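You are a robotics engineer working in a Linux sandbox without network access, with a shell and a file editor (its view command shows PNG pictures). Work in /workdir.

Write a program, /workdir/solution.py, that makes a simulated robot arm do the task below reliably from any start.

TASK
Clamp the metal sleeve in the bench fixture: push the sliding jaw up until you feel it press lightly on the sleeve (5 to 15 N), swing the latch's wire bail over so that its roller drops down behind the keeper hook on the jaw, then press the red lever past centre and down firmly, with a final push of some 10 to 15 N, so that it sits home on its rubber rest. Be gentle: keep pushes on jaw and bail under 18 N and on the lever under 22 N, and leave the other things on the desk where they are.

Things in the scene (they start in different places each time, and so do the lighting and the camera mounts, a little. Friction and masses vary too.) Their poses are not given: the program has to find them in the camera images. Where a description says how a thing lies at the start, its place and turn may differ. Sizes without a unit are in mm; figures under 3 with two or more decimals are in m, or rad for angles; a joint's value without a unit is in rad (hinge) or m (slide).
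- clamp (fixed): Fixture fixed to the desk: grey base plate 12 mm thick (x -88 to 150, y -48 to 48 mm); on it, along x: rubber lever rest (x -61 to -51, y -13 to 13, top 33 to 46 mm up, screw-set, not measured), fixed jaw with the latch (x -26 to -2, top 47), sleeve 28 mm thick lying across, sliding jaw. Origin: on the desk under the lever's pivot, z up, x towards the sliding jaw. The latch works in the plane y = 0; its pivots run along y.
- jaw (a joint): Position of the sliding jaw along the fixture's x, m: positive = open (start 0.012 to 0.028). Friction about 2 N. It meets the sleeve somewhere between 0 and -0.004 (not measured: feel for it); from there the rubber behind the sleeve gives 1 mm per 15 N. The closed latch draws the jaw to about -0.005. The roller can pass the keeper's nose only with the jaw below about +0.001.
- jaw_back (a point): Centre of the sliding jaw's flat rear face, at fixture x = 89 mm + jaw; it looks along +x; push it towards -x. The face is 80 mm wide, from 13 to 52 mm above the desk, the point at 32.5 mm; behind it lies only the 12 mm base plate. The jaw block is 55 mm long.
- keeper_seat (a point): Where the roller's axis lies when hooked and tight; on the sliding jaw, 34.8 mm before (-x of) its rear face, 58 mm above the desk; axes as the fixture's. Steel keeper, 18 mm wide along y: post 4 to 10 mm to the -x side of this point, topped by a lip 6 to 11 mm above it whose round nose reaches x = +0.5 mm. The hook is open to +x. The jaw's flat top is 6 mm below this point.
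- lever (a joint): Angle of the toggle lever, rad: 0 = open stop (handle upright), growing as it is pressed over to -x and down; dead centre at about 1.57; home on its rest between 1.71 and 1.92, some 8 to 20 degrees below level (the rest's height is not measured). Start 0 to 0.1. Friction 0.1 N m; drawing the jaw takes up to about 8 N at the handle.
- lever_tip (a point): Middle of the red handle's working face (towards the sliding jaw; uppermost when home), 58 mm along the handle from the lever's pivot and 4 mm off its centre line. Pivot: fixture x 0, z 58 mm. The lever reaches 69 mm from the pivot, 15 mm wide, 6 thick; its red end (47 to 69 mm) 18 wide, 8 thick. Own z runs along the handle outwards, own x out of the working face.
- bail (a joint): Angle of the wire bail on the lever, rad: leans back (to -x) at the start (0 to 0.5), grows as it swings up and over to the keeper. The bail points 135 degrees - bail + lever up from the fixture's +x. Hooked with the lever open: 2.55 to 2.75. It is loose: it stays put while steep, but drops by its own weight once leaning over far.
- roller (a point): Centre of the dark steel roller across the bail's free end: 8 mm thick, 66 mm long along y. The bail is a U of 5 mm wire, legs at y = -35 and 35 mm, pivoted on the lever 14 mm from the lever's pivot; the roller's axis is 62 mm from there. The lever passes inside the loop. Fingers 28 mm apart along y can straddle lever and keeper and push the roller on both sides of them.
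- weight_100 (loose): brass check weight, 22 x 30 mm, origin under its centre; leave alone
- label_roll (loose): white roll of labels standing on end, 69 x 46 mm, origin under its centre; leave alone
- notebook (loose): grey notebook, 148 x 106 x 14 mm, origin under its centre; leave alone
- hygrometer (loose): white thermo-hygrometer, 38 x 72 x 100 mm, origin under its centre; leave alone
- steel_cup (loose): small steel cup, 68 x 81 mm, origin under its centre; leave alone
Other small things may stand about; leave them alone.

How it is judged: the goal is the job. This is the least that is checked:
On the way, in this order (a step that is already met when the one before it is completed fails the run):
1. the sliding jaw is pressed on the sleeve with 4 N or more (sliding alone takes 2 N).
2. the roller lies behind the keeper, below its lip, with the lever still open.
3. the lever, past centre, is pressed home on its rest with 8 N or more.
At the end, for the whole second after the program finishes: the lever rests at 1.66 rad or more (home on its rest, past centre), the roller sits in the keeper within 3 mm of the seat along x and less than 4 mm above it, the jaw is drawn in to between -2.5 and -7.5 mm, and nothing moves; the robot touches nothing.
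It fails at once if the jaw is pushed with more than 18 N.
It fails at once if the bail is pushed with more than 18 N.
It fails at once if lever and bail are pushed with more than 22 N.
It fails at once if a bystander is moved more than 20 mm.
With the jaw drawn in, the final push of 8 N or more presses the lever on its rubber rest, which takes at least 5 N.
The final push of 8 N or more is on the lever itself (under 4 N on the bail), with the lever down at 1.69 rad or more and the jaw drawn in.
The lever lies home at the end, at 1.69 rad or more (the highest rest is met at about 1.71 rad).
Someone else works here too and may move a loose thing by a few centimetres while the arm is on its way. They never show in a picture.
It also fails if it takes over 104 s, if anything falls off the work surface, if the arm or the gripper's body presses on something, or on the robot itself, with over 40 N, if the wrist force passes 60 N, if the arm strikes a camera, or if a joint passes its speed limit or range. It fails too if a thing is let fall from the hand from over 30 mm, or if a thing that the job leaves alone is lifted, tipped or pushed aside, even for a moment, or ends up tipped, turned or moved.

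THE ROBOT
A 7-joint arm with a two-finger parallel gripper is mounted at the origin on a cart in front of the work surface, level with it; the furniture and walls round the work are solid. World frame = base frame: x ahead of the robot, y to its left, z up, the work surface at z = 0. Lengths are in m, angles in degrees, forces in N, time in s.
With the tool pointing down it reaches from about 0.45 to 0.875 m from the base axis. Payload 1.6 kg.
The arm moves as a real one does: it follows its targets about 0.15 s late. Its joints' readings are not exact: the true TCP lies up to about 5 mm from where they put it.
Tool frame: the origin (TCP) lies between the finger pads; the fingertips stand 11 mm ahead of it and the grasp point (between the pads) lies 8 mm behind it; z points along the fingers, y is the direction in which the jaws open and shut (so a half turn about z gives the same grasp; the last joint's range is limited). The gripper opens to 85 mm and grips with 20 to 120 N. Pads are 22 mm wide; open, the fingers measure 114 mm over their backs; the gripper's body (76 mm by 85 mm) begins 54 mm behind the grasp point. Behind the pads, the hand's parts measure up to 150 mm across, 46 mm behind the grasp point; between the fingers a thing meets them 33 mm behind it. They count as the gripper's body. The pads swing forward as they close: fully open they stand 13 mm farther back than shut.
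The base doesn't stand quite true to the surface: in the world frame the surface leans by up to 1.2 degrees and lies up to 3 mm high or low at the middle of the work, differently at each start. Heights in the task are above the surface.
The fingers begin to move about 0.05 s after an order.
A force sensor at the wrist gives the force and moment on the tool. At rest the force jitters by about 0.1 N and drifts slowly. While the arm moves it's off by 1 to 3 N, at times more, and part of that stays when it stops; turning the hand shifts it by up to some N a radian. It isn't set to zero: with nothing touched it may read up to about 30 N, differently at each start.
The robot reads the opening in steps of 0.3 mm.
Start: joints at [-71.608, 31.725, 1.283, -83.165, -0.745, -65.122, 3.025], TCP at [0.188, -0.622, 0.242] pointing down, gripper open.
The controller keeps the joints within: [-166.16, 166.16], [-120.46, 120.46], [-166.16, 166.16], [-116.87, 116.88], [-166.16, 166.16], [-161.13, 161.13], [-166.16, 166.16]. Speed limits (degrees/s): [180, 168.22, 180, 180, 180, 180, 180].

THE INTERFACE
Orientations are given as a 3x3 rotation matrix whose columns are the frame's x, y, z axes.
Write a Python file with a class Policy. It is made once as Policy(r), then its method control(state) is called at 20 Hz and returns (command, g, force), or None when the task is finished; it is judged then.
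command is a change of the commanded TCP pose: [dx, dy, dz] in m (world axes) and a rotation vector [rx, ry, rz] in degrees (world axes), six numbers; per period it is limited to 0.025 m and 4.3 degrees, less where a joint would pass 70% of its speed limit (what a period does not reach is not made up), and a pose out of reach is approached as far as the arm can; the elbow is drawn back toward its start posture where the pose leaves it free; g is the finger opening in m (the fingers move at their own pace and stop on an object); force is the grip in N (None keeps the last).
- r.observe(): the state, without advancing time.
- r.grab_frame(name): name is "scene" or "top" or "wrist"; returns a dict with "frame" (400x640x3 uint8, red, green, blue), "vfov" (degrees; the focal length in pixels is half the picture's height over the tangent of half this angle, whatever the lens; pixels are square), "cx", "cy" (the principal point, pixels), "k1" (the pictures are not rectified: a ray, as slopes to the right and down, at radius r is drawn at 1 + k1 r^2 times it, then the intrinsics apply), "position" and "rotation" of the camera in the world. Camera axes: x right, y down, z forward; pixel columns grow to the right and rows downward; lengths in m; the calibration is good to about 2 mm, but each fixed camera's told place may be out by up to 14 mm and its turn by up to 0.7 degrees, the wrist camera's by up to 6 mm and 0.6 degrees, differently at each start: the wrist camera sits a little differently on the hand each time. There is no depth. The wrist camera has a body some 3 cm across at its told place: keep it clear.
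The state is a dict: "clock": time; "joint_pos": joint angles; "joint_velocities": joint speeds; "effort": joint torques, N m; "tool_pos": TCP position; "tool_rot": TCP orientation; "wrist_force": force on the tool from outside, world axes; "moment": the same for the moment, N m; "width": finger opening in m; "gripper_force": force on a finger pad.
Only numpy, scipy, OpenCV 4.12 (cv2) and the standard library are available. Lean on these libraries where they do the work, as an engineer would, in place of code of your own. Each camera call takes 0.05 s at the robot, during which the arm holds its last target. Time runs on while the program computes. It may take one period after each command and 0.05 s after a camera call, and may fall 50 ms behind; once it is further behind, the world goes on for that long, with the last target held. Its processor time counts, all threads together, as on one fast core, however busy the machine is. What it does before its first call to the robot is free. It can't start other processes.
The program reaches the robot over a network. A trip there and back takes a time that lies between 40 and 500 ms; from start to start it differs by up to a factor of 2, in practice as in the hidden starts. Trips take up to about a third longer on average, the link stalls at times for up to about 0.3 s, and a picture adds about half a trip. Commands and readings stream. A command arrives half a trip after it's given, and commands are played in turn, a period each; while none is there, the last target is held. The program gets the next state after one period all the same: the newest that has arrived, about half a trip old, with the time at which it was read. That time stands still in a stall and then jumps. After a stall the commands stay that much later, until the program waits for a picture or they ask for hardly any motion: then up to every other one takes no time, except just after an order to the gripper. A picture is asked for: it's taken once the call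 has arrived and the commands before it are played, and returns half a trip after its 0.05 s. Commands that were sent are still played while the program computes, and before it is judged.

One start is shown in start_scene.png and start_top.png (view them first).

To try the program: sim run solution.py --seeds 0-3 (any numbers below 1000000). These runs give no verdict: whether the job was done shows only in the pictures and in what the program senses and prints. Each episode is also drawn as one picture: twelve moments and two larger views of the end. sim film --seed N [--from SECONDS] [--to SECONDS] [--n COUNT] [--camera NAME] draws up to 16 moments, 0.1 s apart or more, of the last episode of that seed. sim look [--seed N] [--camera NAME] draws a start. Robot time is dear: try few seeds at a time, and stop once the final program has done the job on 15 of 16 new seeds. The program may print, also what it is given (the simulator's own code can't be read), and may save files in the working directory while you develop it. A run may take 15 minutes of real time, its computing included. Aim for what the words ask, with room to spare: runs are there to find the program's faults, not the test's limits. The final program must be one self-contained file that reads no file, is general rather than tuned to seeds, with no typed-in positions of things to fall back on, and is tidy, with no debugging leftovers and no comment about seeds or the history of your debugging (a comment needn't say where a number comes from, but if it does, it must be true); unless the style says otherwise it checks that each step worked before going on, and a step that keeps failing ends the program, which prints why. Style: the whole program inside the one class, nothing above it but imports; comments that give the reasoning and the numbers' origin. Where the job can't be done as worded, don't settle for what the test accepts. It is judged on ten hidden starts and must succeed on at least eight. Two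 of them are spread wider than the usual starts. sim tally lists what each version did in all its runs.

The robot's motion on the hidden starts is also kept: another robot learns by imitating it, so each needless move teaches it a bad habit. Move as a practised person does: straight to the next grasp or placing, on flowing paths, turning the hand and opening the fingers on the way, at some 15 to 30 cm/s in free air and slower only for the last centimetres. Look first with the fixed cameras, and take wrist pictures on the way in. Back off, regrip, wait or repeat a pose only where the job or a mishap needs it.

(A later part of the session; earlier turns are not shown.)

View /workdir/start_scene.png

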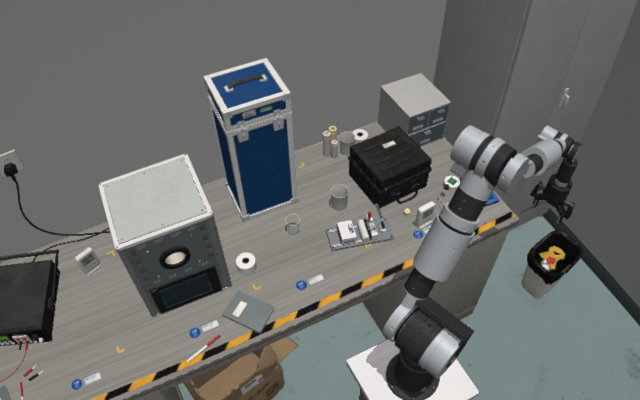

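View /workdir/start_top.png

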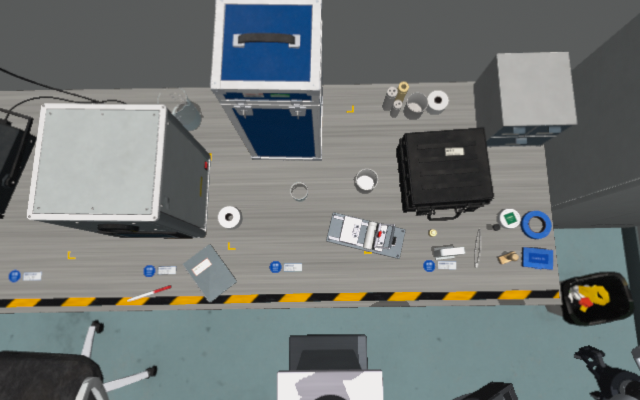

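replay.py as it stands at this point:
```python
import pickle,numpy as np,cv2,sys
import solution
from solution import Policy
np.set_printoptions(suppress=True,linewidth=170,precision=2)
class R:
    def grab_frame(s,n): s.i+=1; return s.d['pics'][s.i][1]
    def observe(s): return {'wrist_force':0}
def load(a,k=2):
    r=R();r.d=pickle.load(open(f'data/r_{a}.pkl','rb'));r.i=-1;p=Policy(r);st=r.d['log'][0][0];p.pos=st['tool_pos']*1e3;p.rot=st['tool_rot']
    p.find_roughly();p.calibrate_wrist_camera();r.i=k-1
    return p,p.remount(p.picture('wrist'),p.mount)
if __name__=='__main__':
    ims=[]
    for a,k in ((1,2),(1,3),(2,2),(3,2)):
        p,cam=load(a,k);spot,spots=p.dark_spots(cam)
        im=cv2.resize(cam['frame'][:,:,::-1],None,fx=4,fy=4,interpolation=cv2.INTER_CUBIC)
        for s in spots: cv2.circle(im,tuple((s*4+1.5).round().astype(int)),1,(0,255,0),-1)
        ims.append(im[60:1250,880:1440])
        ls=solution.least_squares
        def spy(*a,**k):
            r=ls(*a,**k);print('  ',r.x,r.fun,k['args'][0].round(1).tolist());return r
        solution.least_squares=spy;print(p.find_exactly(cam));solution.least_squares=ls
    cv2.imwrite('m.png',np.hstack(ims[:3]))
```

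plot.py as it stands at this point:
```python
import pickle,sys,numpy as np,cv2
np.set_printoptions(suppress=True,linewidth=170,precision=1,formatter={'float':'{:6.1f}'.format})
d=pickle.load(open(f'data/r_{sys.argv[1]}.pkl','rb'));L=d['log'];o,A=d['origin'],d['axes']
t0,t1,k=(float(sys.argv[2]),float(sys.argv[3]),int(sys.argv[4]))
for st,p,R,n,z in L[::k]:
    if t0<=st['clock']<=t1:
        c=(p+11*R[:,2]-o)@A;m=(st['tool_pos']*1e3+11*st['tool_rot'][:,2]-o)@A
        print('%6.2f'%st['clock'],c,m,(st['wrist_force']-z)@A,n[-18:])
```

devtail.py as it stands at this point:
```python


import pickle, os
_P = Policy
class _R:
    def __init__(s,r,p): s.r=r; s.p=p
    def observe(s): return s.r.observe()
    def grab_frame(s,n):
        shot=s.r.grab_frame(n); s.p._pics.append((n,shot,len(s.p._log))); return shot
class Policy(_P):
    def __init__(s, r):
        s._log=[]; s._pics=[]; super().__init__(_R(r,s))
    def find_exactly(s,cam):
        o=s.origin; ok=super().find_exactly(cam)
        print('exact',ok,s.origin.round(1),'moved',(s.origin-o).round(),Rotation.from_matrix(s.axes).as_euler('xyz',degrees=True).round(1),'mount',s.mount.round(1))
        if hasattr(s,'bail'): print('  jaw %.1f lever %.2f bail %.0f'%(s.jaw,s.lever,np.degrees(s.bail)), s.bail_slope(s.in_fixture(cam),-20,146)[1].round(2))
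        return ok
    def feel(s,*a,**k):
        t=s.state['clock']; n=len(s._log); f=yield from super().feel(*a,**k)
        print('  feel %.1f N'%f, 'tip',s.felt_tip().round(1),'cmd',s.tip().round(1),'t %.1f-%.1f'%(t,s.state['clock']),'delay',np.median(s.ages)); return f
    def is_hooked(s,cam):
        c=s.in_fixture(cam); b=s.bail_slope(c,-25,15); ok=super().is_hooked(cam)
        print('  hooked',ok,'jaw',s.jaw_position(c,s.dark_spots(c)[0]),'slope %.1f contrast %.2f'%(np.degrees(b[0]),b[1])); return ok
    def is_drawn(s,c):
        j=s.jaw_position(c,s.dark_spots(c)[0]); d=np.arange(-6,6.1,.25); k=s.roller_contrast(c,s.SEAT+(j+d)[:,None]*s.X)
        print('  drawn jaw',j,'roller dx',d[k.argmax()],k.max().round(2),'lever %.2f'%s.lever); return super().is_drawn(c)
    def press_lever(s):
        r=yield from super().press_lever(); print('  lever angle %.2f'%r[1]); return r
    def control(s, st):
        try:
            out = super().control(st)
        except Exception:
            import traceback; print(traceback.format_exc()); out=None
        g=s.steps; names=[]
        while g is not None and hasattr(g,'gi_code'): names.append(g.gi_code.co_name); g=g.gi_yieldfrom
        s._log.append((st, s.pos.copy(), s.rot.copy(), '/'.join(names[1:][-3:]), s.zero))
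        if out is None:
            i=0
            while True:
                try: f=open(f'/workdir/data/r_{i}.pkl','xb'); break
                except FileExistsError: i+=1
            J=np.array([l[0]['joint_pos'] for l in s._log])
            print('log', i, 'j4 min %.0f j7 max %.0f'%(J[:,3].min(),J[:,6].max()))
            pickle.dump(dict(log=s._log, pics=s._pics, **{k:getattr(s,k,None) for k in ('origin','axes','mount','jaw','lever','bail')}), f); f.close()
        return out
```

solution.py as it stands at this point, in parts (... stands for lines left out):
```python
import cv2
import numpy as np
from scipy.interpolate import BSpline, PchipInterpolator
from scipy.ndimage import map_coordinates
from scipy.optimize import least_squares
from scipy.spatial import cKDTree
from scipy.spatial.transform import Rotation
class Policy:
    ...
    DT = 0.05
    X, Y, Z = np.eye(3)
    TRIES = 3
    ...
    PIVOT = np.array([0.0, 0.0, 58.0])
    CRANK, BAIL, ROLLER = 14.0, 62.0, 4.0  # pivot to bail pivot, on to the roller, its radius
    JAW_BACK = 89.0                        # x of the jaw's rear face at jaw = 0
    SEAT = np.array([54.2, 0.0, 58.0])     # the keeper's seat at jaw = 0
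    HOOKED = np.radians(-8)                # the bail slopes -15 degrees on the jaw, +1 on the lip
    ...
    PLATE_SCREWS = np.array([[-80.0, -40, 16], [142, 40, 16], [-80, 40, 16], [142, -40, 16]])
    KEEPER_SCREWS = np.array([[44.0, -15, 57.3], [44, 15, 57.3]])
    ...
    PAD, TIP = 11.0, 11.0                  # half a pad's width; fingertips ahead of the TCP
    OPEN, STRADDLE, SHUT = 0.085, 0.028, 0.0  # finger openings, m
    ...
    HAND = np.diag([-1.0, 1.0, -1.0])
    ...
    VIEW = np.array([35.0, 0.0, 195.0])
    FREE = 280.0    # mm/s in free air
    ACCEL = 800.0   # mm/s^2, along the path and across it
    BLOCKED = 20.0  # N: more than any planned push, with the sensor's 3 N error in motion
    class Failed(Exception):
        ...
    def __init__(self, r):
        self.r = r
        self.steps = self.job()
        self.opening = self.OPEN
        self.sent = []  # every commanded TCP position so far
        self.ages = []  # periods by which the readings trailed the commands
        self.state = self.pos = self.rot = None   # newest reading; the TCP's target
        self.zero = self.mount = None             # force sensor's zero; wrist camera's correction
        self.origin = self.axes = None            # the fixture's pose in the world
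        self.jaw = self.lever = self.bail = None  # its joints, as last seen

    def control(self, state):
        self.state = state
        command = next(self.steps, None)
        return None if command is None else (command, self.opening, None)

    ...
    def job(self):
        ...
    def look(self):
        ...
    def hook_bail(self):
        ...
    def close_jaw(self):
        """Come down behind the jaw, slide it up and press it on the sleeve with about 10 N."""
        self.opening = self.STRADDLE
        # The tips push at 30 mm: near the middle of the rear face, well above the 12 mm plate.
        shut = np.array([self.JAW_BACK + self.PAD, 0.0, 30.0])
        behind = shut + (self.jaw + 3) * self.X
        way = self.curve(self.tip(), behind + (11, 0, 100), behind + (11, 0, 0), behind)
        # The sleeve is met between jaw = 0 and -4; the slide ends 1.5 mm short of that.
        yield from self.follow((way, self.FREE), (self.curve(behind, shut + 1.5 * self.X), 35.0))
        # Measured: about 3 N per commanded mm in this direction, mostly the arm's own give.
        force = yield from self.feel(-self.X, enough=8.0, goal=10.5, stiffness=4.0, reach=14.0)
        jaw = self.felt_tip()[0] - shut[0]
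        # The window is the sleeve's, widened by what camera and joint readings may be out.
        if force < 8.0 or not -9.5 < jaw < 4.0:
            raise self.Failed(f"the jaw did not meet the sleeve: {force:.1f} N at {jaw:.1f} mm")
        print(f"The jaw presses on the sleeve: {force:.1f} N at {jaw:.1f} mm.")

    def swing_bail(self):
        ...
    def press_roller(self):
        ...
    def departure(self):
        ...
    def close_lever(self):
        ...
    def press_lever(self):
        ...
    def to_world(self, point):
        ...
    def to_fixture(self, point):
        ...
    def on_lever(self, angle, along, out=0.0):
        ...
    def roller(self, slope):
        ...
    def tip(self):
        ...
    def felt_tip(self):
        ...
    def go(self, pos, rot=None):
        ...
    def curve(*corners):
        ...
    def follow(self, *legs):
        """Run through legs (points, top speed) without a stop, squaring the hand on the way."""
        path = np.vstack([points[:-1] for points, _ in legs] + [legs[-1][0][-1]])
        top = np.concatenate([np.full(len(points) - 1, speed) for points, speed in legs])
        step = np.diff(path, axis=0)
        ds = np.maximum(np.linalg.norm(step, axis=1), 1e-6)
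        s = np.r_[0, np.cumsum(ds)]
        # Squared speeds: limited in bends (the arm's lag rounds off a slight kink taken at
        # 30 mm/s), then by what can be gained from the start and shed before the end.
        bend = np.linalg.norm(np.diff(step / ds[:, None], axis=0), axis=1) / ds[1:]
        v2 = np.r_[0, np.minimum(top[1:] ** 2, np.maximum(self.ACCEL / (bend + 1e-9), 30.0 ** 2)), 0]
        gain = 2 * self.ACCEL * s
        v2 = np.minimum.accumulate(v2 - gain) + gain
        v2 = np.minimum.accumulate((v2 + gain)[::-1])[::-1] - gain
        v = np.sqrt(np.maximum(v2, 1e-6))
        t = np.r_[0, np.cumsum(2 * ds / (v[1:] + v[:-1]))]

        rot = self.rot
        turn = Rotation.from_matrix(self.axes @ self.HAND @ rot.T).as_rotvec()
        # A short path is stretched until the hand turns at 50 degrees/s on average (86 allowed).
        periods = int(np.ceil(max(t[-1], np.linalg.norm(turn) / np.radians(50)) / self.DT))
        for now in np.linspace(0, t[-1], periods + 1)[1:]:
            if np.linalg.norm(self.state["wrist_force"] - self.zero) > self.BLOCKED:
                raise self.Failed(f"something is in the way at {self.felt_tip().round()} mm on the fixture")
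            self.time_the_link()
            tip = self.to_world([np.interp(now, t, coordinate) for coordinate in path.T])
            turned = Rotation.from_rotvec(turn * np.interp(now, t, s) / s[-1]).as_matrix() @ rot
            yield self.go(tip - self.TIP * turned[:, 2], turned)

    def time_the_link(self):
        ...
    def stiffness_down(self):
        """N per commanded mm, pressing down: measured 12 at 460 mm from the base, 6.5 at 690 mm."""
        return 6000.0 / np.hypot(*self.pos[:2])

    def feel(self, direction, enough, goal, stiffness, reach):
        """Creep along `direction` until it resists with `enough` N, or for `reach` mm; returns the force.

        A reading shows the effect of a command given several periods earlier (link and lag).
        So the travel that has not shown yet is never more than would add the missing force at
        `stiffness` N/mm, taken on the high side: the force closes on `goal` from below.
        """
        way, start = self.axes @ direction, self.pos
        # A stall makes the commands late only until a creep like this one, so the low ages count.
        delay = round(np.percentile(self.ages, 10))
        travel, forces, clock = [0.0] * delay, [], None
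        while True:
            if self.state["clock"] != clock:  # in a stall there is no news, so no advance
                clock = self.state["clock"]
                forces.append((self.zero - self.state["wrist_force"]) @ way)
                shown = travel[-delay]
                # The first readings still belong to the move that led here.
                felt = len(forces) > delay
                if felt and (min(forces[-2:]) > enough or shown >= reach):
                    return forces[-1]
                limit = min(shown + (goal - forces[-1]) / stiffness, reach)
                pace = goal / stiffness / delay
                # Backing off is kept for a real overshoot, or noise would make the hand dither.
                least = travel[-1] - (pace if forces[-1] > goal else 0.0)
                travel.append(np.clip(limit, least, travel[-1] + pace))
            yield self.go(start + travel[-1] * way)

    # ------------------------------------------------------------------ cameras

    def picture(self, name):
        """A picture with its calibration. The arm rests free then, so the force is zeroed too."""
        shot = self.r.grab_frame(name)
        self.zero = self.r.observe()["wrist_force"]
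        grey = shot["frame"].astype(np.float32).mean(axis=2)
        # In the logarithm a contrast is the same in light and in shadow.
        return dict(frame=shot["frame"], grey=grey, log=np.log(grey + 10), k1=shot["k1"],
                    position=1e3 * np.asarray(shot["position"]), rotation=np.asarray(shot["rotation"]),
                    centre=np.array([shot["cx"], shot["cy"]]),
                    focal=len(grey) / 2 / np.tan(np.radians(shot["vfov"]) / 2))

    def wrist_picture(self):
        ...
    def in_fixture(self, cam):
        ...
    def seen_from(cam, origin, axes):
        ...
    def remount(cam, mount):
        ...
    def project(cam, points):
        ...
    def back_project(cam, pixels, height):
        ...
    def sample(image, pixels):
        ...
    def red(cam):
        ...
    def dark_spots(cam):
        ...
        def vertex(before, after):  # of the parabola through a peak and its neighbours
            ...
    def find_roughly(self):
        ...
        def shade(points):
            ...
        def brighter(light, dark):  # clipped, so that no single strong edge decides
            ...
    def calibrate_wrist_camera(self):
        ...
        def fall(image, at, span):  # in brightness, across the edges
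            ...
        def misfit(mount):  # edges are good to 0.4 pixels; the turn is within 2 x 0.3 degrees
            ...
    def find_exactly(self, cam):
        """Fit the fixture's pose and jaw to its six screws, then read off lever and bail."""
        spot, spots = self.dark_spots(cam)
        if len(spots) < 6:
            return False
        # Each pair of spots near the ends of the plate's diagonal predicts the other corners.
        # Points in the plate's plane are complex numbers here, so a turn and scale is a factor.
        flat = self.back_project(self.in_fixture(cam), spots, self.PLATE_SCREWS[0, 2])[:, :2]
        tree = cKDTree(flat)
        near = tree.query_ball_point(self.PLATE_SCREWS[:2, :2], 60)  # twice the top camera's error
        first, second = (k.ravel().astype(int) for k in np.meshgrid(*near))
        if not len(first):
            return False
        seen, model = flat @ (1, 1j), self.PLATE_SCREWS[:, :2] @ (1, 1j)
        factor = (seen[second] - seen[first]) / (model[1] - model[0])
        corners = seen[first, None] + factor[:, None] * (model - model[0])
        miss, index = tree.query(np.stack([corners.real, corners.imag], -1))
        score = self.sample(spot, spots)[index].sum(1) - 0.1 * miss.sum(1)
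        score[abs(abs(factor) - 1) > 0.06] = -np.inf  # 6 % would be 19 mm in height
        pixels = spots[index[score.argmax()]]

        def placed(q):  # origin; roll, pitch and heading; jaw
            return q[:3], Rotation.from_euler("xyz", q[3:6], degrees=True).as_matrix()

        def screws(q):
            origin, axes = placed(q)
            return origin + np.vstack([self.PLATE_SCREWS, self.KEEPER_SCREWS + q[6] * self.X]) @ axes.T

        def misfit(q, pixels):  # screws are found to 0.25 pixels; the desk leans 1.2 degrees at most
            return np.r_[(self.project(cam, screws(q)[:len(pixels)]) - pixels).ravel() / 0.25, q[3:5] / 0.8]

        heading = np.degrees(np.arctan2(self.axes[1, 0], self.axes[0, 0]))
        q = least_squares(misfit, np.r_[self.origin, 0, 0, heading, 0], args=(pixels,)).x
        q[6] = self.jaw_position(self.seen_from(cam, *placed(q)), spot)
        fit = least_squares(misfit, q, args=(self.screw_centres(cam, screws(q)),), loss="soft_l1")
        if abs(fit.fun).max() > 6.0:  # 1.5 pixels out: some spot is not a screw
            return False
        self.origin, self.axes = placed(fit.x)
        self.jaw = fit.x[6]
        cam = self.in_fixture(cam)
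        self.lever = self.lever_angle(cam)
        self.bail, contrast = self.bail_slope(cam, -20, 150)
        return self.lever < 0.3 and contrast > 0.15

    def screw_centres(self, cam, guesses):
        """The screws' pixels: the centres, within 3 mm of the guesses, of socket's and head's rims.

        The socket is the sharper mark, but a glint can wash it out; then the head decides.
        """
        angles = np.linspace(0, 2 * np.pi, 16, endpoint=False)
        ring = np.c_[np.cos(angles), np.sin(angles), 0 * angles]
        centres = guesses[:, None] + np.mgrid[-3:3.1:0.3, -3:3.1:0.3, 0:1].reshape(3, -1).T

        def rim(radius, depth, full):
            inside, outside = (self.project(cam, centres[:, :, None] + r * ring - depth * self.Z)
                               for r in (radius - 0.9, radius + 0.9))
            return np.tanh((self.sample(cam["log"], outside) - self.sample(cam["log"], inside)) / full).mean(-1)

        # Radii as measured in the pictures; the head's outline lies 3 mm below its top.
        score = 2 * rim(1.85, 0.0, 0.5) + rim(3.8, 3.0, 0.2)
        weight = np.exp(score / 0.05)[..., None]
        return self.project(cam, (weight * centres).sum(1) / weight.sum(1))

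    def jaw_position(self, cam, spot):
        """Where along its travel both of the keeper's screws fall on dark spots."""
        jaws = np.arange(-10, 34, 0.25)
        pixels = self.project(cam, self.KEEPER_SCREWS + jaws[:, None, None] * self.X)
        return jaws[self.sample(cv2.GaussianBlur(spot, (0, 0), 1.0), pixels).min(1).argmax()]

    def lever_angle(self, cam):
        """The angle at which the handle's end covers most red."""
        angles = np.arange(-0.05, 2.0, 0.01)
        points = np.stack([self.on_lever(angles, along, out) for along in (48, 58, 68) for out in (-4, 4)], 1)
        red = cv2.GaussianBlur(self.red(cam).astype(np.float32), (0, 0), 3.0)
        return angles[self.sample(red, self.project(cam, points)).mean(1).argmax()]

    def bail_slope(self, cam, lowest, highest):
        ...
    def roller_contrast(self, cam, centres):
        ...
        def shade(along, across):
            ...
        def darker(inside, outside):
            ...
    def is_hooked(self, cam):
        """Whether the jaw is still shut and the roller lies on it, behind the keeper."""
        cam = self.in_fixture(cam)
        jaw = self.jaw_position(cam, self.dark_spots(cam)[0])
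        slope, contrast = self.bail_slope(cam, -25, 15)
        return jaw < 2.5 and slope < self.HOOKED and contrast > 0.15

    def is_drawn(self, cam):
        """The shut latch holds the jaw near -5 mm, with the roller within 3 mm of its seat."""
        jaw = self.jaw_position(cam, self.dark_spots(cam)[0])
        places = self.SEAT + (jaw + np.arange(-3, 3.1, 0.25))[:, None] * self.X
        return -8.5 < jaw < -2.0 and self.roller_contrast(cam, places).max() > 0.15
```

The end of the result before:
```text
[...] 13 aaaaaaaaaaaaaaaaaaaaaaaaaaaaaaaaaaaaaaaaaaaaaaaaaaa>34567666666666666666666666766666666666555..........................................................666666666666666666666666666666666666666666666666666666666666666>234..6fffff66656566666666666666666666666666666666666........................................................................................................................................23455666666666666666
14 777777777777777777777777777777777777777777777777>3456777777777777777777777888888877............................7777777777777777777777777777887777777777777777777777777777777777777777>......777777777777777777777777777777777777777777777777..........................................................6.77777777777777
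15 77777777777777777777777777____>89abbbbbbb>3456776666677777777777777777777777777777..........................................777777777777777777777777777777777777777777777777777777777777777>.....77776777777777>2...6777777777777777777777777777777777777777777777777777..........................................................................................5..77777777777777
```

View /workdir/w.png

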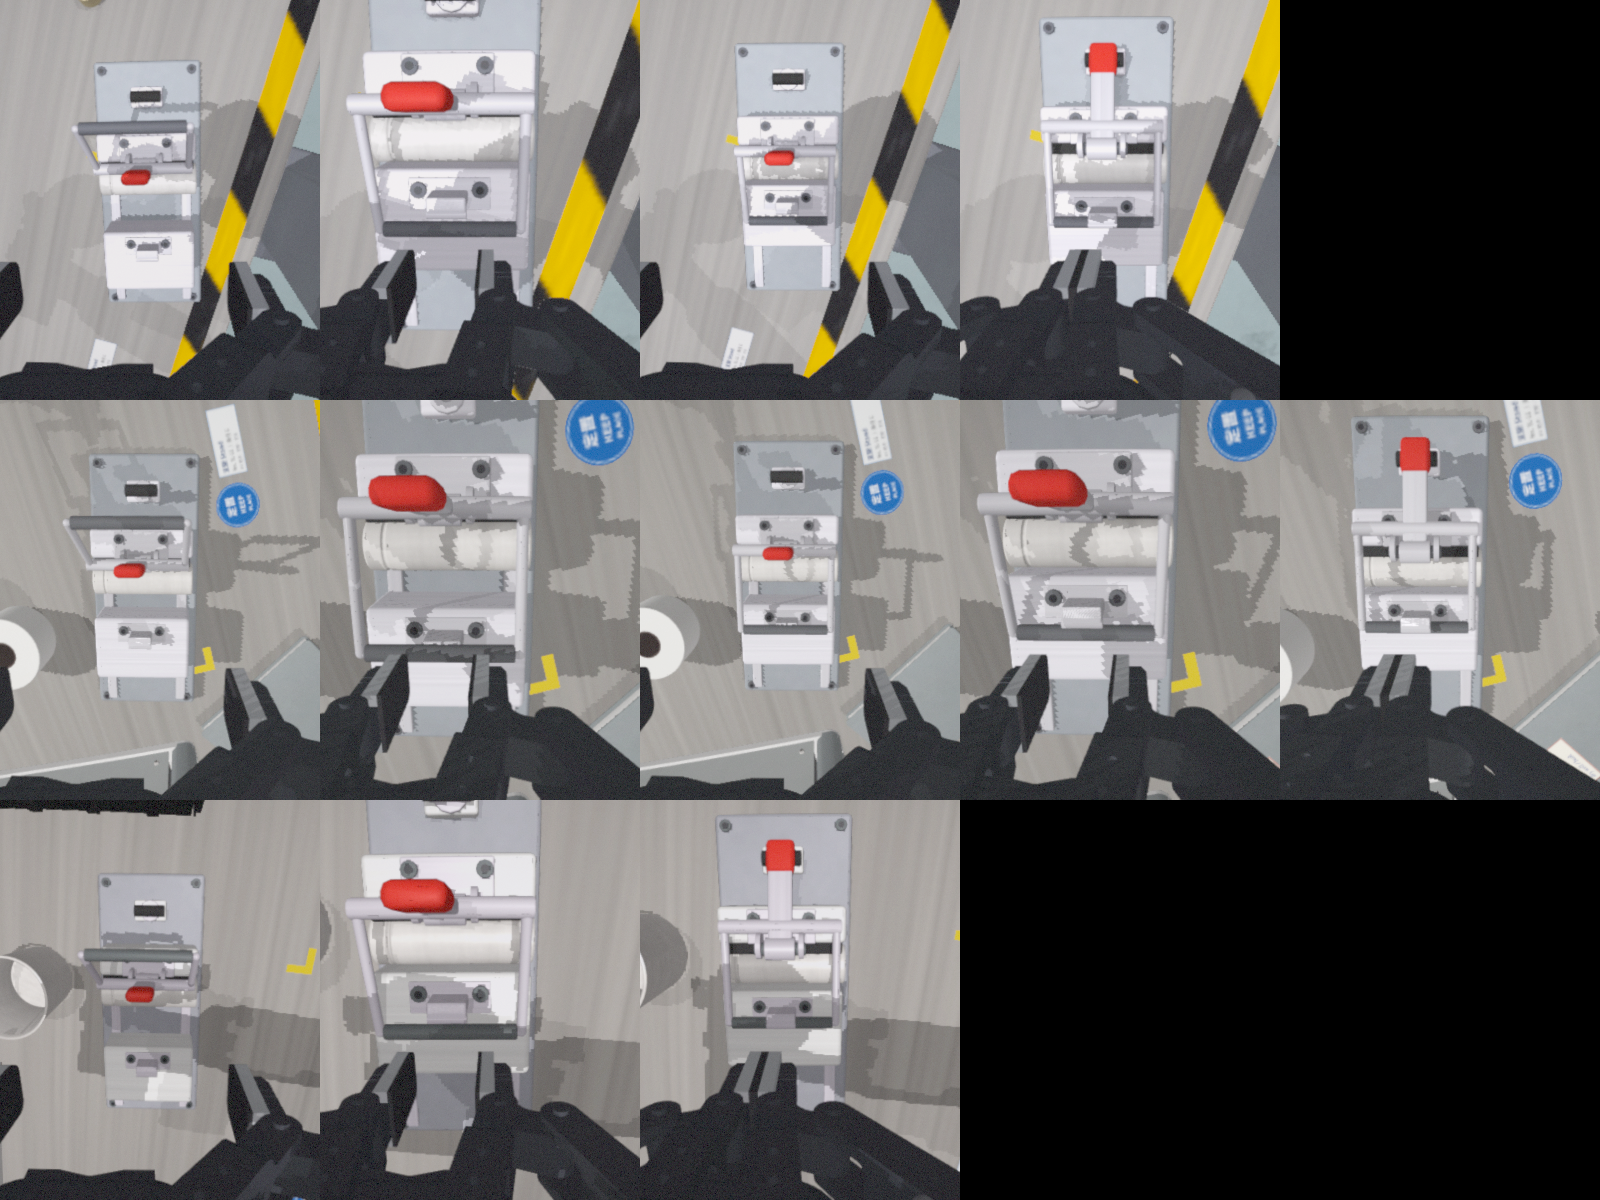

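```bash
cd /workdir; python3 - <<'E'
s=open('solution.py').read()
def rep(a,b):
    global s
    assert s.count(a)==1,a
    s=s.replace(a,b)
rep('''        self.state = state
        command''','''        self.stalled = self.state is not None and state["clock"] == self.state["clock"]
        self.late += self.stalled
        self.state = state
        command''')
rep('''        self.state = self.pos =''','''        self.stalled, self.late = False, 0        # no new reading; periods lost in stalls
        self.state = self.pos =''')
a=s.index('        way, start = self.axes @ direction');b=s.index('    # ------------------------------------------------------------------ cameras')
s=s[:a]+'''        way, start = self.axes @ direction, self.pos
        delay = round(np.percentile(self.ages, 10))  # the low ages are those without stalls
        pace = goal / stiffness / delay
        travel, forces = [0.0] * delay, []
        while True:
            if self.stalled:  # no news, so no advance
                pass
            elif self.late > 0:
                # Stalls leave the commands late, until every other idle one is skipped.
                self.late = max(self.late - 0.5, 0)
                travel.append(travel[-1])
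            else:
                forces.append((self.zero - self.state["wrist_force"]) @ way)
                shown = travel[-delay]
                # The first readings still belong to the move that led here.
                if len(forces) > delay and (min(forces[-2:]) > enough or shown >= reach):
                    return forces[-1]
                limit = min(shown + (goal - forces[-1]) / stiffness, reach)
                # Backing off is kept for a real overshoot, or noise would make the hand dither.
                least = travel[-1] - (pace if forces[-1] > goal else 0.0)
                travel.append(np.clip(limit, least, travel[-1] + pace))
            yield self.go(start + travel[-1] * way)

'''+s[b:]
rep('''            if self.stalled:  # no news, so no advance
                pass
            elif self.late > 0:
                # Stalls leave the commands late, until every other idle one is skipped.
                self.late = max(self.late - 0.5, 0)
                travel.append(travel[-1])
''','''            if self.stalled or self.late > 0:
                # A stall leaves the commands late, so more travel would be under way than
                # reckoned. Idle commands make that up, by half a period each.
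                self.late = max(self.late - 0.5, 0)
                travel.append(travel[-1])
''')
rep('''        self.zero = self.r.observe()["wrist_force"]
''','''        self.zero = self.r.observe()["wrist_force"]
        self.late = 0  # waiting for a picture lets the commands catch up
''')
rep('''pressing down: measured 12 at 460 mm from the base, 6.5 at 690 mm."""
        return 6000.0 / np.hypot(*self.pos[:2])''','''pressing down: measured up to 15 at 480 mm from the base, 7.5 at 690."""
        return np.interp(np.hypot(*self.pos[:2]), [460, 690], [17.0, 9.0])''')
rep("goal=10.5, stiffness=4.0","goal=10.5, stiffness=4.5")
rep("Measured: about 3 N per commanded mm","Measured: 2.5 to 4.5 N per commanded mm")
rep('''        for now in np.linspace(0, t[-1], periods + 1)[1:]:
            if np.linalg.norm(self.state["wrist_force"] - self.zero) > self.BLOCKED:
''','''        for period, now in enumerate(np.linspace(0, t[-1], periods + 1)[1:]):
            # For half a second the readings may still show the press that the hand is leaving.
            if period >= 10 and np.linalg.norm(self.state["wrist_force"] - self.zero) > self.BLOCKED:
''')
a=s.index('    def screw_centres');b=s.index('    def lever_angle')
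s=s[:a]+'''    def screw_score(self, cam, centres):
        """How well (up to 3) a screw's socket and head show as dark discs round each centre.

        The socket is the sharper mark, but a glint can wash it out; then the head decides.
        """
        angles = np.linspace(0, 2 * np.pi, 16, endpoint=False)
        ring = np.c_[np.cos(angles), np.sin(angles), 0 * angles]

        def rim(radius, depth, full):
            inside, outside = (self.project(cam, centres[..., None, :] + r * ring - depth * self.Z)
                               for r in (radius - 0.9, radius + 0.9))
            return np.tanh((self.sample(cam["log"], outside) - self.sample(cam["log"], inside)) / full).mean(-1)

        # Radii as measured in the pictures; the head's outline lies 3 mm below its top.
        return 2 * rim(1.85, 0.0, 0.5) + rim(3.8, 3.0, 0.2)

    def screw_pixels(self, cam, guesses):
        """Where the screws within 3 mm of the guessed points are in the picture."""
        centres = guesses[:, None] + np.mgrid[-3:3.1:0.3, -3:3.1:0.3, 0:1].reshape(3, -1).T
        weight = np.exp(self.screw_score(cam, centres) / 0.05)[..., None]
        return self.project(cam, (weight * centres).sum(1) / weight.sum(1))

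    def jaw_position(self, cam):
        """Where along its travel the keeper's screws show, allowing the camera 2 mm of error in y."""
        shifts = np.mgrid[-10:34:0.4, -2:2.1:0.5, 0:1].reshape(3, -1).T
        return shifts[self.screw_score(cam, self.KEEPER_SCREWS + shifts[:, None]).sum(1).argmax(), 0]

'''+s[b:]
rep("self.screw_centres(","self.screw_pixels(")
rep("*placed(q)), spot)","*placed(q)))")
s=s.replace("self.jaw_position(cam, self.dark_spots(cam)[0])","self.jaw_position(cam)")
open('solution.py','w').write(s)
E
sed -i 's/s.jaw_position(c,s.dark_spots(c)\[0\])/round(s.jaw_position(c),1)/g' devtail.py
cat > ev2.py <<'E'
from replay import *
for a in range(1,16):
    p,cam=load(a);ok=p.find_exactly(cam);o='%d %s jaw %.1f z %.1f|'%(a,ok,p.jaw,p.origin[2]);P=p.r.d
    for k in range(3,len(P['pics'])):
        c=p.in_fixture(p.remount(p.picture('wrist'),p.mount))
        sh=np.mgrid[-10:34:0.4, -2:2.1:0.5, 0:1].reshape(3,-1).T;sc=p.screw_score(c,p.KEEPER_SCREWS+sh[:,None]).sum(1);b=sh[sc.argmax()]
        o+=' h%.0f jaw %.1f dy %.1f s %.1f/%.1f |'%(c['position'][2],b[0],b[1],sc.max(),sc[abs(sh[:,0]-b[0])>3].max())
    print(o)
E
python3 ev2.py
```

```text
1 True jaw 18.6 z -6.3| h359 jaw 18.4 dy 0.0 s 4.8/1.8 | h356 jaw 18.8 dy 0.0 s 4.7/2.0 |
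2 True jaw 17.4 z -1.8| h352 jaw 17.6 dy 0.0 s 4.9/1.3 | h219 jaw -3.2 dy -0.5 s 5.0/1.8 | h277 jaw -5.6 dy -0.5 s 4.9/1.9 |
3 True jaw 18.5 z -2.7| h220 jaw -1.6 dy 0.5 s 5.1/2.5 | h277 jaw -5.6 dy 0.0 s 4.1/2.8 |
4 True jaw 25.2 z -1.0| h217 jaw -3.6 dy -0.5 s 5.5/2.9 | h274 jaw -5.6 dy -0.5 s 5.3/2.3 |
5 True jaw 13.9 z 0.6| h220 jaw -0.4 dy -1.0 s 4.3/1.8 | h276 jaw -4.8 dy -0.5 s 3.8/1.9 |
6 True jaw 18.5 z -6.2| h217 jaw -4.8 dy 0.0 s 5.2/1.8 | h274 jaw -6.4 dy 0.0 s 5.1/2.0 |
7 True jaw 12.8 z -5.1| h222 jaw -4.0 dy -0.5 s 3.9/1.7 | h280 jaw -6.0 dy 0.0 s 3.4/1.9 |
8 True jaw 22.6 z -5.1| h272 jaw 0.4 dy -0.5 s 1.9/1.1 | h341 jaw -1.6 dy 0.0 s 3.7/1.7 | h302 jaw -1.6 dy -0.5 s 3.5/1.8 | h341 jaw -1.6 dy 0.0 s 3.7/1.8 | h281 jaw -5.6 dy 0.0 s 3.8/1.7 | h280 jaw -5.2 dy 0.0 s 3.9/2.0 |
9 True jaw 13.7 z 2.2| h218 jaw 12.8 dy -0.5 s 5.1/2.4 | h336 jaw 13.2 dy 0.0 s 5.0/2.9 | h216 jaw -2.0 dy 0.0 s 5.1/2.2 | h274 jaw -5.2 dy 0.0 s 5.2/2.0 |
10 True jaw 27.4 z 3.6| h221 jaw -0.8 dy -0.5 s 4.5/1.7 | h278 jaw -4.8 dy 0.0 s 4.2/1.7 |
11 True jaw 14.2 z 0.0| h222 jaw -3.2 dy -0.5 s 5.6/2.3 | h280 jaw -5.6 dy 0.0 s 5.5/2.0 |
12 True jaw 26.6 z -3.5| h223 jaw -3.2 dy -1.0 s 5.2/2.4 | h281 jaw -5.6 dy -0.5 s 5.1/2.2 |
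13 True jaw 27.2 z -3.3| h222 jaw -4.0 dy -1.0 s 4.7/2.1 | h279 jaw -5.2 dy 0.0 s 5.3/2.5 |
14 True jaw 15.5 z -2.3| h219 jaw -1.6 dy -0.5 s 5.8/2.1 | h276 jaw -5.2 dy 0.0 s 5.7/2.2 |
15 True jaw 24.0 z -2.0| h222 jaw -5.2 dy -0.5 s 4.5/2.2 | h339 jaw -4.0 dy -0.5 s 4.7/2.4 | h279 jaw -6.4 dy 0.0 s 4.9/2.1 |
```

```bash
cd /workdir; python3 - <<'E'
s=open('solution.py').read()
a='''                self.late = max(self.late - 0.5, 0)
                travel.append(travel[-1])
'''
assert a in s
s=s.replace(a,'''                self.late = max(self.late - 0.5, 0)
                if not self.stalled:
                    travel.append(travel[-1])
''')
open('solution.py','w').write(s)
E
sim run solution.py --seeds 1001,2000-2006 | grep -v drawn
```

```text
seed 1001: ran (22.5 s, 0.08 s of it while the program computed)
  peaks (forces smoothed over 0.04 s; joint_speed as a share of its limit): {'wrist_N': 12.48, 'joint_speed': 0.44}
  printed:
    The jaw presses on the sleeve: 8.3 N at -5.4 mm.
    The lever is home: 11.9 N at 1.91 rad.
    Done: the sleeve is clamped.
seed 2000: ran (23.17 s, 0.07 s of it while the program computed)
  peaks (forces smoothed over 0.04 s; joint_speed as a share of its limit): {'wrist_N': 12.72, 'joint_speed': 0.18}
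  printed:
    The jaw presses on the sleeve: 8.4 N at -1.3 mm.
    The lever is home: 11.7 N at 1.96 rad.
    Done: the sleeve is clamped.
seed 2001: ran (17.95 s)
  peaks (forces smoothed over 0.04 s; joint_speed as a share of its limit): {'wrist_N': 18.87, 'joint_speed': 0.28}
  printed:
    The jaw presses on the sleeve: 8.8 N at -3.4 mm.
    The lever is home: 12.6 N at 1.71 rad.
    Done: the sleeve is clamped.
seed 2002: ran (18.07 s, 0.05 s of it while the program computed)
  peaks (forces smoothed over 0.04 s; joint_speed as a share of its limit): {'wrist_N': 12.35, 'joint_speed': 0.22}
  printed:
    The jaw presses on the sleeve: 8.0 N at -1.9 mm.
    The lever is home: 12.0 N at 1.72 rad.
    Done: the sleeve is clamped.
seed 2003: ran (20.56 s, 0.05 s of it while the program computed)
  peaks (forces smoothed over 0.04 s; joint_speed as a share of its limit): {'wrist_N': 11.77, 'joint_speed': 0.17}
  printed:
    The jaw presses on the sleeve: 8.9 N at -0.6 mm.
    The lever is home: 11.7 N at 1.93 rad.
    Done: the sleeve is clamped.
seed 2004: ran (18.85 s, 0.05 s of it while the program computed)
  peaks (forces smoothed over 0.04 s; joint_speed as a share of its limit): {'wrist_N': 12.51, 'joint_speed': 0.19}
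  printed:
    The jaw presses on the sleeve: 8.5 N at -2.8 mm.
    The lever is home: 12.0 N at 1.81 rad.
    Done: the sleeve is clamped.
seed 2005: ran (20.61 s, 0.14 s of it while the program computed)
  peaks (forces smoothed over 0.04 s; joint_speed as a share of its limit): {'wrist_N': 12.31, 'joint_speed': 0.19}
  printed:
    The jaw presses on the sleeve: 8.8 N at -5.1 mm.
    The lever is home: 11.8 N at 1.79 rad.
    Done: the sleeve is clamped.
seed 2006: ran (20.97 s)
  peaks (forces smoothed over 0.04 s; joint_speed as a share of its limit): {'wrist_N': 12.24, 'joint_speed': 0.19}
  printed:
    The jaw presses on the sleeve: 8.3 N at -3.8 mm.
    The lever is home: 11.7 N at 1.86 rad.
    Done: the sleeve is clamped.
8 run
```

```bash
cd /workdir; cat solution.py devtail.py > dev.py; sim run dev.py --seeds 2001,2000 | tee out.txt; n=$(grep -A12 "seed 2001: ran" out.txt | grep -o "log [0-9]*" | head -1| cut -c5-); python3 plot.py $n 11.5 16.5 1
```

```text
seed 2001: ran (17.95 s)
  peaks (forces smoothed over 0.04 s; joint_speed as a share of its limit): {'wrist_N': 18.87, 'joint_speed': 0.28}
  printed:
    exact True [500.5 -71.8  -3.1] moved [ -6. -17.  -3.] [  1.    0.4 110.8] mount [ 2.4 -2.  -0.7  0.2  0.2 -0.4]
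      jaw 14.0 lever 0.01 bail 140 0.3
      feel 8.8 N tip [96.6 -0.1 30.9] cmd [95.1  0.  30. ] t 5.2-6.5 delay 6.0
    The jaw presses on the sleeve: 8.8 N at -3.4 mm.
      hooked True jaw -2.4 slope -14.5 contrast 0.30
      feel 12.6 N tip [-63.6  -0.   54.7] cmd [-63.   -0.   52.2] t 13.3-15.1 delay 6.0
      lever angle 1.71
      drawn jaw -4.8 roller dx -1.25 0.3 lever 1.80
    The lever is home: 12.6 N at 1.71 rad.
    Done: the sleeve is clamped.
    log 17 j4 min -117 j7 max 75
seed 2000: ran (5.84 s, 0.12 s of it while the program computed)
  peaks (forces smoothed over 0.04 s; joint_speed as a share of its limit): {'wrist_N': 0.87, 'joint_speed': 0.18}
  printed:
    exact False [644.  115.8   0. ] moved [0. 0. 0.] [ 0.  0. 90.] mount [-0.6  1.1  1.2 -0.1  0.1 -0.4]
    AttributeError: 'NoneType' object has no attribute 'degrees'
    
    The above exception was the direct cause of the following exception:
    
    Traceback (most recent call last):
      File "/workdir/dev.py", line 605, in control
        out = super().control(st)
      File "/workdir/dev.py", line 67, in control
        command = next(self.steps, None)
      File "/workdir/dev.py", line 77, in job
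        yield from self.look()
      File "/workdir/dev.py", line 101, in look
        if self.find_exactly((yield from self.wrist_picture())):
           ~~~~~~~~~~~~~~~~~^^^^^^^^^^^^^^^^^^^^^^^^^^^^^^^^^^^
      File "/workdir/dev.py", line 590, in find_exactly
        if hasattr(s,'bail'): print('  jaw %.1f lever %.2f bail %.0f'%(s.jaw,s.lever,np.degrees(s.bail)), s.bail_slope(s.in_fixture(cam),-20,146)[1].round(2))
                                                                                     ~~~~~~~~~~^^^^^^^^
    TypeError: loop of ufunc does not support argument 0 of type NoneType which has no callable degrees method
    
    log 16 j4 min -97 j7 max 107
seed 2000 drawn, picture: /workdir/pics/film_37_2000.png
seed 2001 drawn, picture: /workdir/pics/film_37_2001.png
2 run
Traceback (most recent call last):
  File "/workdir/plot.py", line 3, in <module>
    d=pickle.load(open(f'data/r_{sys.argv[1]}.pkl','rb'));L=d['log'];o,A=d['origin'],d['axes']
                  ~~~~^^^^^^^^^^^^^^^^^^^^^^^^^^^^^^^^^^
FileNotFoundError: [Errno 2] No such file or directory: 'data/r_11.5.pkl'
```

```bash
cd /workdir; sed -i "s/if hasattr(s,'bail'):/if s.bail is not None:/" devtail.py; python3 plot.py 17 11.8 15.5 1; python3 - <<'E'
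from replay import *
p,cam=load(16);spot,spots=p.dark_spots(cam)
im=cv2.resize(cam['frame'][:,:,::-1],None,fx=4,fy=4,interpolation=cv2.INTER_CUBIC)
for s in spots: cv2.circle(im,tuple((s*4+1.5).round().astype(int)),1,(0,255,0),-1)
cv2.imwrite('m.png',im[:1400,700:1700])
ls=solution.least_squares
def spy(*a,**k):
    r=ls(*a,**k);print('  ',r.x,r.fun,k['args'][0].round(1).tolist());return r
solution.least_squares=spy;print(p.find_exactly(cam))
E
```

View /workdir/m.png

```text
 11.83 [ -20.3   -0.0  109.3] [  -5.4    0.6  116.6] [   1.8    1.9    0.9] press_lever/follow
 11.88 [ -22.6   -0.0  107.8] [  -8.0    0.6  115.8] [   1.5    1.3    1.6] press_lever/follow
 11.93 [ -24.9   -0.0  106.3] [ -10.6    0.6  114.9] [   1.4    0.4    1.4] press_lever/follow
 11.98 [ -27.0    0.0  104.6] [ -13.2    0.5  113.9] [   1.5    1.3    1.6] press_lever/follow
 12.03 [ -29.1   -0.0  102.8] [ -15.7    0.5  112.7] [   1.1    1.5    0.5] press_lever/follow
 12.08 [ -31.1   -0.0  100.9] [ -18.3    0.4  111.5] [   1.1    1.2    1.3] press_lever/follow
 12.13 [ -33.1   -0.0   98.9] [ -20.7    0.4  110.1] [   0.9    1.5    0.7] press_lever/follow
 12.18 [ -35.2    0.0   97.3] [ -23.1    0.3  108.6] [   1.3    0.9    1.1] press_lever/follow
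 12.23 [ -37.5    0.0   95.6] [ -25.4    0.3  107.1] [   1.1    1.7    1.0] press_lever/follow
 12.28 [ -39.6    0.0   93.9] [ -27.6    0.3  105.4] [   1.2    1.4    2.2] press_lever/follow
 12.33 [ -41.7    0.0   92.1] [ -29.7    0.3  103.7] [   1.8    1.7    2.8] press_lever/follow
 12.38 [ -43.6    0.0   90.2] [ -31.7    0.3  101.9] [   1.9    0.4    2.6] press_lever/follow
 12.42 [ -45.5   -0.0   88.2] [ -33.0    0.2  100.7] [   2.4    0.4    2.8] press_lever/follow
 12.42 [ -47.3   -0.0   86.1] [ -33.0    0.2  100.7] [   2.4    0.4    2.8] press_lever/follow
 12.42 [ -49.0    0.0   84.0] [ -33.0    0.2  100.7] [   2.4    0.4    2.8] press_lever/follow
 12.42 [ -50.7    0.0   81.8] [ -33.0    0.2  100.7] [   2.4    0.4    2.8] press_lever/follow
 12.42 [ -52.2   -0.0   79.5] [ -33.0    0.2  100.7] [   2.4    0.4    2.8] press_lever/follow
 12.68 [ -53.6    0.0   77.1] [ -40.4    0.2   92.6] [   5.5   -0.1    0.5] press_lever/follow
 12.73 [ -54.9    0.0   74.7] [ -40.7    0.2   92.3] [   5.4   -0.1    0.6] press_lever/follow
 12.78 [ -56.1   -0.0   72.2] [ -40.9    0.2   92.3] [   5.6    0.2    0.7] press_lever/follow
 12.83 [ -57.3   -0.0   69.7] [ -41.1    0.2   92.3] [   5.6    0.5    1.1] press_lever/follow
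 12.88 [ -58.3   -0.0   67.2] [ -41.8    0.1   91.7] [   5.6    0.6    1.7] press_lever/follow
 12.93 [ -59.2    0.0   64.6] [ -43.1   -0.1   90.6] [   5.8    0.5    1.4] press_lever/follow
 12.98 [ -59.9   -0.0   62.3] [ -44.8   -0.2   88.9] [   5.5    0.6    1.7] press_lever/follow
 13.03 [ -60.6   -0.0   60.9] [ -46.6   -0.3   87.0] [   4.9   -0.1    2.1] press_lever/follow
 13.08 [ -61.2   -0.0   59.5] [ -48.4   -0.3   84.8] [   4.1   -0.4    1.7] press_lever/follow
 13.13 [ -61.9    0.0   58.2] [ -50.2   -0.4   82.6] [   3.9   -0.1    1.6] press_lever/follow
 13.18 [ -62.6    0.0   56.8] [ -52.1   -0.4   80.3] [   3.7    0.1    2.1] press_lever/follow
 13.23 [ -63.0    0.0   56.0] [ -53.8   -0.4   78.0] [   3.4    0.3    1.4] press_lever/follow
 13.28 [ -63.0    0.0   56.0] [ -55.4   -0.3   75.6] [   3.2    0.2    1.6] ss_lever/feel/feel
 13.33 [ -63.0    0.0   56.0] [ -56.8   -0.3   73.2] [   1.8   -0.4    1.3] ss_lever/feel/feel
 13.38 [ -63.0    0.0   56.0] [ -58.0   -0.2   70.7] [   1.7    0.2    1.1] ss_lever/feel/feel
 13.43 [ -63.0    0.0   56.0] [ -59.1   -0.2   68.2] [   1.3   -0.2    0.5] ss_lever/feel/feel
 13.48 [ -63.0    0.0   56.0] [ -60.1   -0.1   65.8] [   0.8    0.3    0.4] ss_lever/feel/feel
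 13.53 [ -63.0    0.0   56.0] [ -60.9   -0.1   63.7] [   1.2   -0.4    0.2] ss_lever/feel/feel
 13.58 [ -63.0    0.0   56.0] [ -61.5   -0.1   62.0] [   0.5   -0.3    0.5] ss_lever/feel/feel
 13.63 [ -63.0    0.0   56.0] [ -62.1   -0.1   60.5] [   0.8    0.2    0.1] ss_lever/feel/feel
 13.68 [ -63.0    0.0   55.8] [ -62.8   -0.0   59.2] [   0.8    0.1   -0.0] ss_lever/feel/feel
 13.73 [ -63.0   -0.0   55.7] [ -63.3    0.0   58.1] [   0.3    0.2   -0.1] ss_lever/feel/feel
 13.78 [ -63.0    0.0   55.5] [ -63.6    0.0   57.4] [   0.5    0.2   -0.4] ss_lever/feel/feel
 13.83 [ -63.0   -0.0   55.4] [ -63.8   -0.0   57.1] [   0.4    0.1   -0.2] ss_lever/feel/feel
 13.88 [ -63.0    0.0   55.2] [ -63.9   -0.1   57.0] [   0.0   -0.1   -0.2] ss_lever/feel/feel
 13.93 [ -63.0    0.0   55.1] [ -63.9   -0.2   57.0] [  -0.0    0.1   -0.2] ss_lever/feel/feel
 13.98 [ -63.0   -0.0   54.9] [ -63.9   -0.3   56.9] [   0.1    0.0   -0.4] ss_lever/feel/feel
 14.03 [ -63.0    0.0   54.7] [ -63.9   -0.4   56.8] [   0.2    0.0   -0.5] ss_lever/feel/feel
 14.08 [ -63.0    0.0   54.6] [ -63.9   -0.5   56.8] [   0.1   -0.0   -0.5] ss_lever/feel/feel
 14.13 [ -63.0   -0.0   54.4] [ -63.8   -0.4   56.6] [   0.1    0.1   -0.4] ss_lever/feel/feel
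 14.18 [ -63.0    0.0   54.3] [ -63.7   -0.2   56.4] [   0.0    0.1   -0.4] ss_lever/feel/feel
 14.23 [ -63.0   -0.0   54.1] [ -63.6   -0.1   56.3] [  -0.1    0.3   -0.5] ss_lever/feel/feel
 14.28 [ -63.0    0.0   53.9] [ -63.5   -0.0   56.1] [   0.0   -0.0   -0.4] ss_lever/feel/feel
 14.33 [ -63.0    0.0   53.8] [ -63.5    0.0   56.0] [   0.3    0.2   -0.5] ss_lever/feel/feel
 14.38 [ -63.0   -0.0   53.6] [ -63.5    0.1   55.9] [   0.3    0.0   -0.4] ss_lever/feel/feel
 14.43 [ -63.0    0.0   53.5] [ -63.5    0.1   55.8] [   0.2    0.0   -0.5] ss_lever/feel/feel
 14.48 [ -63.0   -0.0   53.3] [ -63.5    0.1   55.7] [   0.2   -0.0   -0.5] ss_lever/feel/feel
 14.53 [ -63.0    0.0   53.2] [ -63.5    0.0   55.7] [   0.3   -0.0   -0.3] ss_lever/feel/feel
 14.58 [ -63.0    0.0   53.0] [ -63.5    0.0   55.5] [   0.3    0.1   -0.4] ss_lever/feel/feel
 14.63 [ -63.0   -0.0   52.8] [ -63.5    0.0   55.4] [   0.3   -0.2   -0.4] ss_lever/feel/feel
 14.68 [ -63.0    0.0   52.7] [ -63.5    0.0   55.3] [   0.4    0.0   -0.4] ss_lever/feel/feel
 14.73 [ -63.0    0.0   52.5] [ -63.5    0.0   55.2] [   0.4   -0.0   -0.2] ss_lever/feel/feel
 14.78 [ -63.0   -0.0   52.4] [ -63.5    0.0   55.1] [   0.6   -0.0   -0.4] ss_lever/feel/feel
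 14.83 [ -63.0    0.0   52.3] [ -63.6    0.0   55.0] [   0.6    0.2    1.2] ss_lever/feel/feel
 14.88 [ -63.0   -0.0   52.3] [ -63.6    0.0   54.9] [   1.0    0.5    3.2] ss_lever/feel/feel
 14.93 [ -63.0   -0.0   52.2] [ -63.6   -0.0   54.8] [   1.6    0.6    5.0] ss_lever/feel/feel
 14.98 [ -63.0   -0.0   52.2] [ -63.6   -0.0   54.8] [   1.9    1.1    7.5] ss_lever/feel/feel
 15.03 [ -63.0   -0.0   52.2] [ -63.6   -0.0   54.7] [   2.4    1.2    9.8] ss_lever/feel/feel
 15.08 [ -63.0   -0.0   52.2] [ -63.6   -0.0   54.7] [   2.6    1.3   11.9] ss_lever/feel/feel
 15.13 [ -63.0    0.0   53.2] [ -63.6   -0.0   54.7] [   3.0    1.8   12.6] close_lever/follow
 15.18 [ -62.9    0.0   56.1] [ -63.6   -0.0   54.6] [   3.2    2.0   13.8] close_lever/follow
 15.23 [ -62.4   -0.0   60.9] [ -63.6   -0.0   54.6] [   3.5    2.1   15.3] close_lever/follow
 15.28 [ -61.1    0.0   67.5] [ -63.6   -0.0   54.6] [   3.8    2.3   16.5] close_lever/follow
 15.33 [ -58.3   -0.0   75.8] [ -63.6   -0.0   54.6] [   4.0    2.4   17.3] close_lever/follow
 15.38 [ -53.2   -0.0   84.9] [ -63.6   -0.0   54.6] [   3.9    2.4   17.7] close_lever/follow
 15.43 [ -46.1    0.0   93.9] [ -63.6   -0.0   54.6] [   4.1    2.4   17.8] close_lever/follow
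 15.48 [ -36.6    0.0  102.4] [ -63.6   -0.1   54.6] [   4.0    2.6   17.9] close_lever/follow
   [633.03 103.14  -1.49  -0.03   0.89  89.86   0.  ] [ 0.41  0.34  0.09 -0.13 -0.21 -0.4  -0.32  0.21 -0.03  1.11] [[259.4, 33.7], [346.0, 272.0], [353.7, 34.7], [267.2, 271.1]]
   [632.98 103.42  -0.94   0.71   0.76  89.92  17.02] [ 0.08 -0.36 -0.17  0.51 -0.6   0.08  0.05 -0.12  7.2  -0.79 -0.52  0.74  0.89  0.95] [[259.2, 34.3], [346.1, 272.7], [353.6, 34.6], [267.1, 271.6], [283.9, 207.6], [321.8, 207.7]]
False
```

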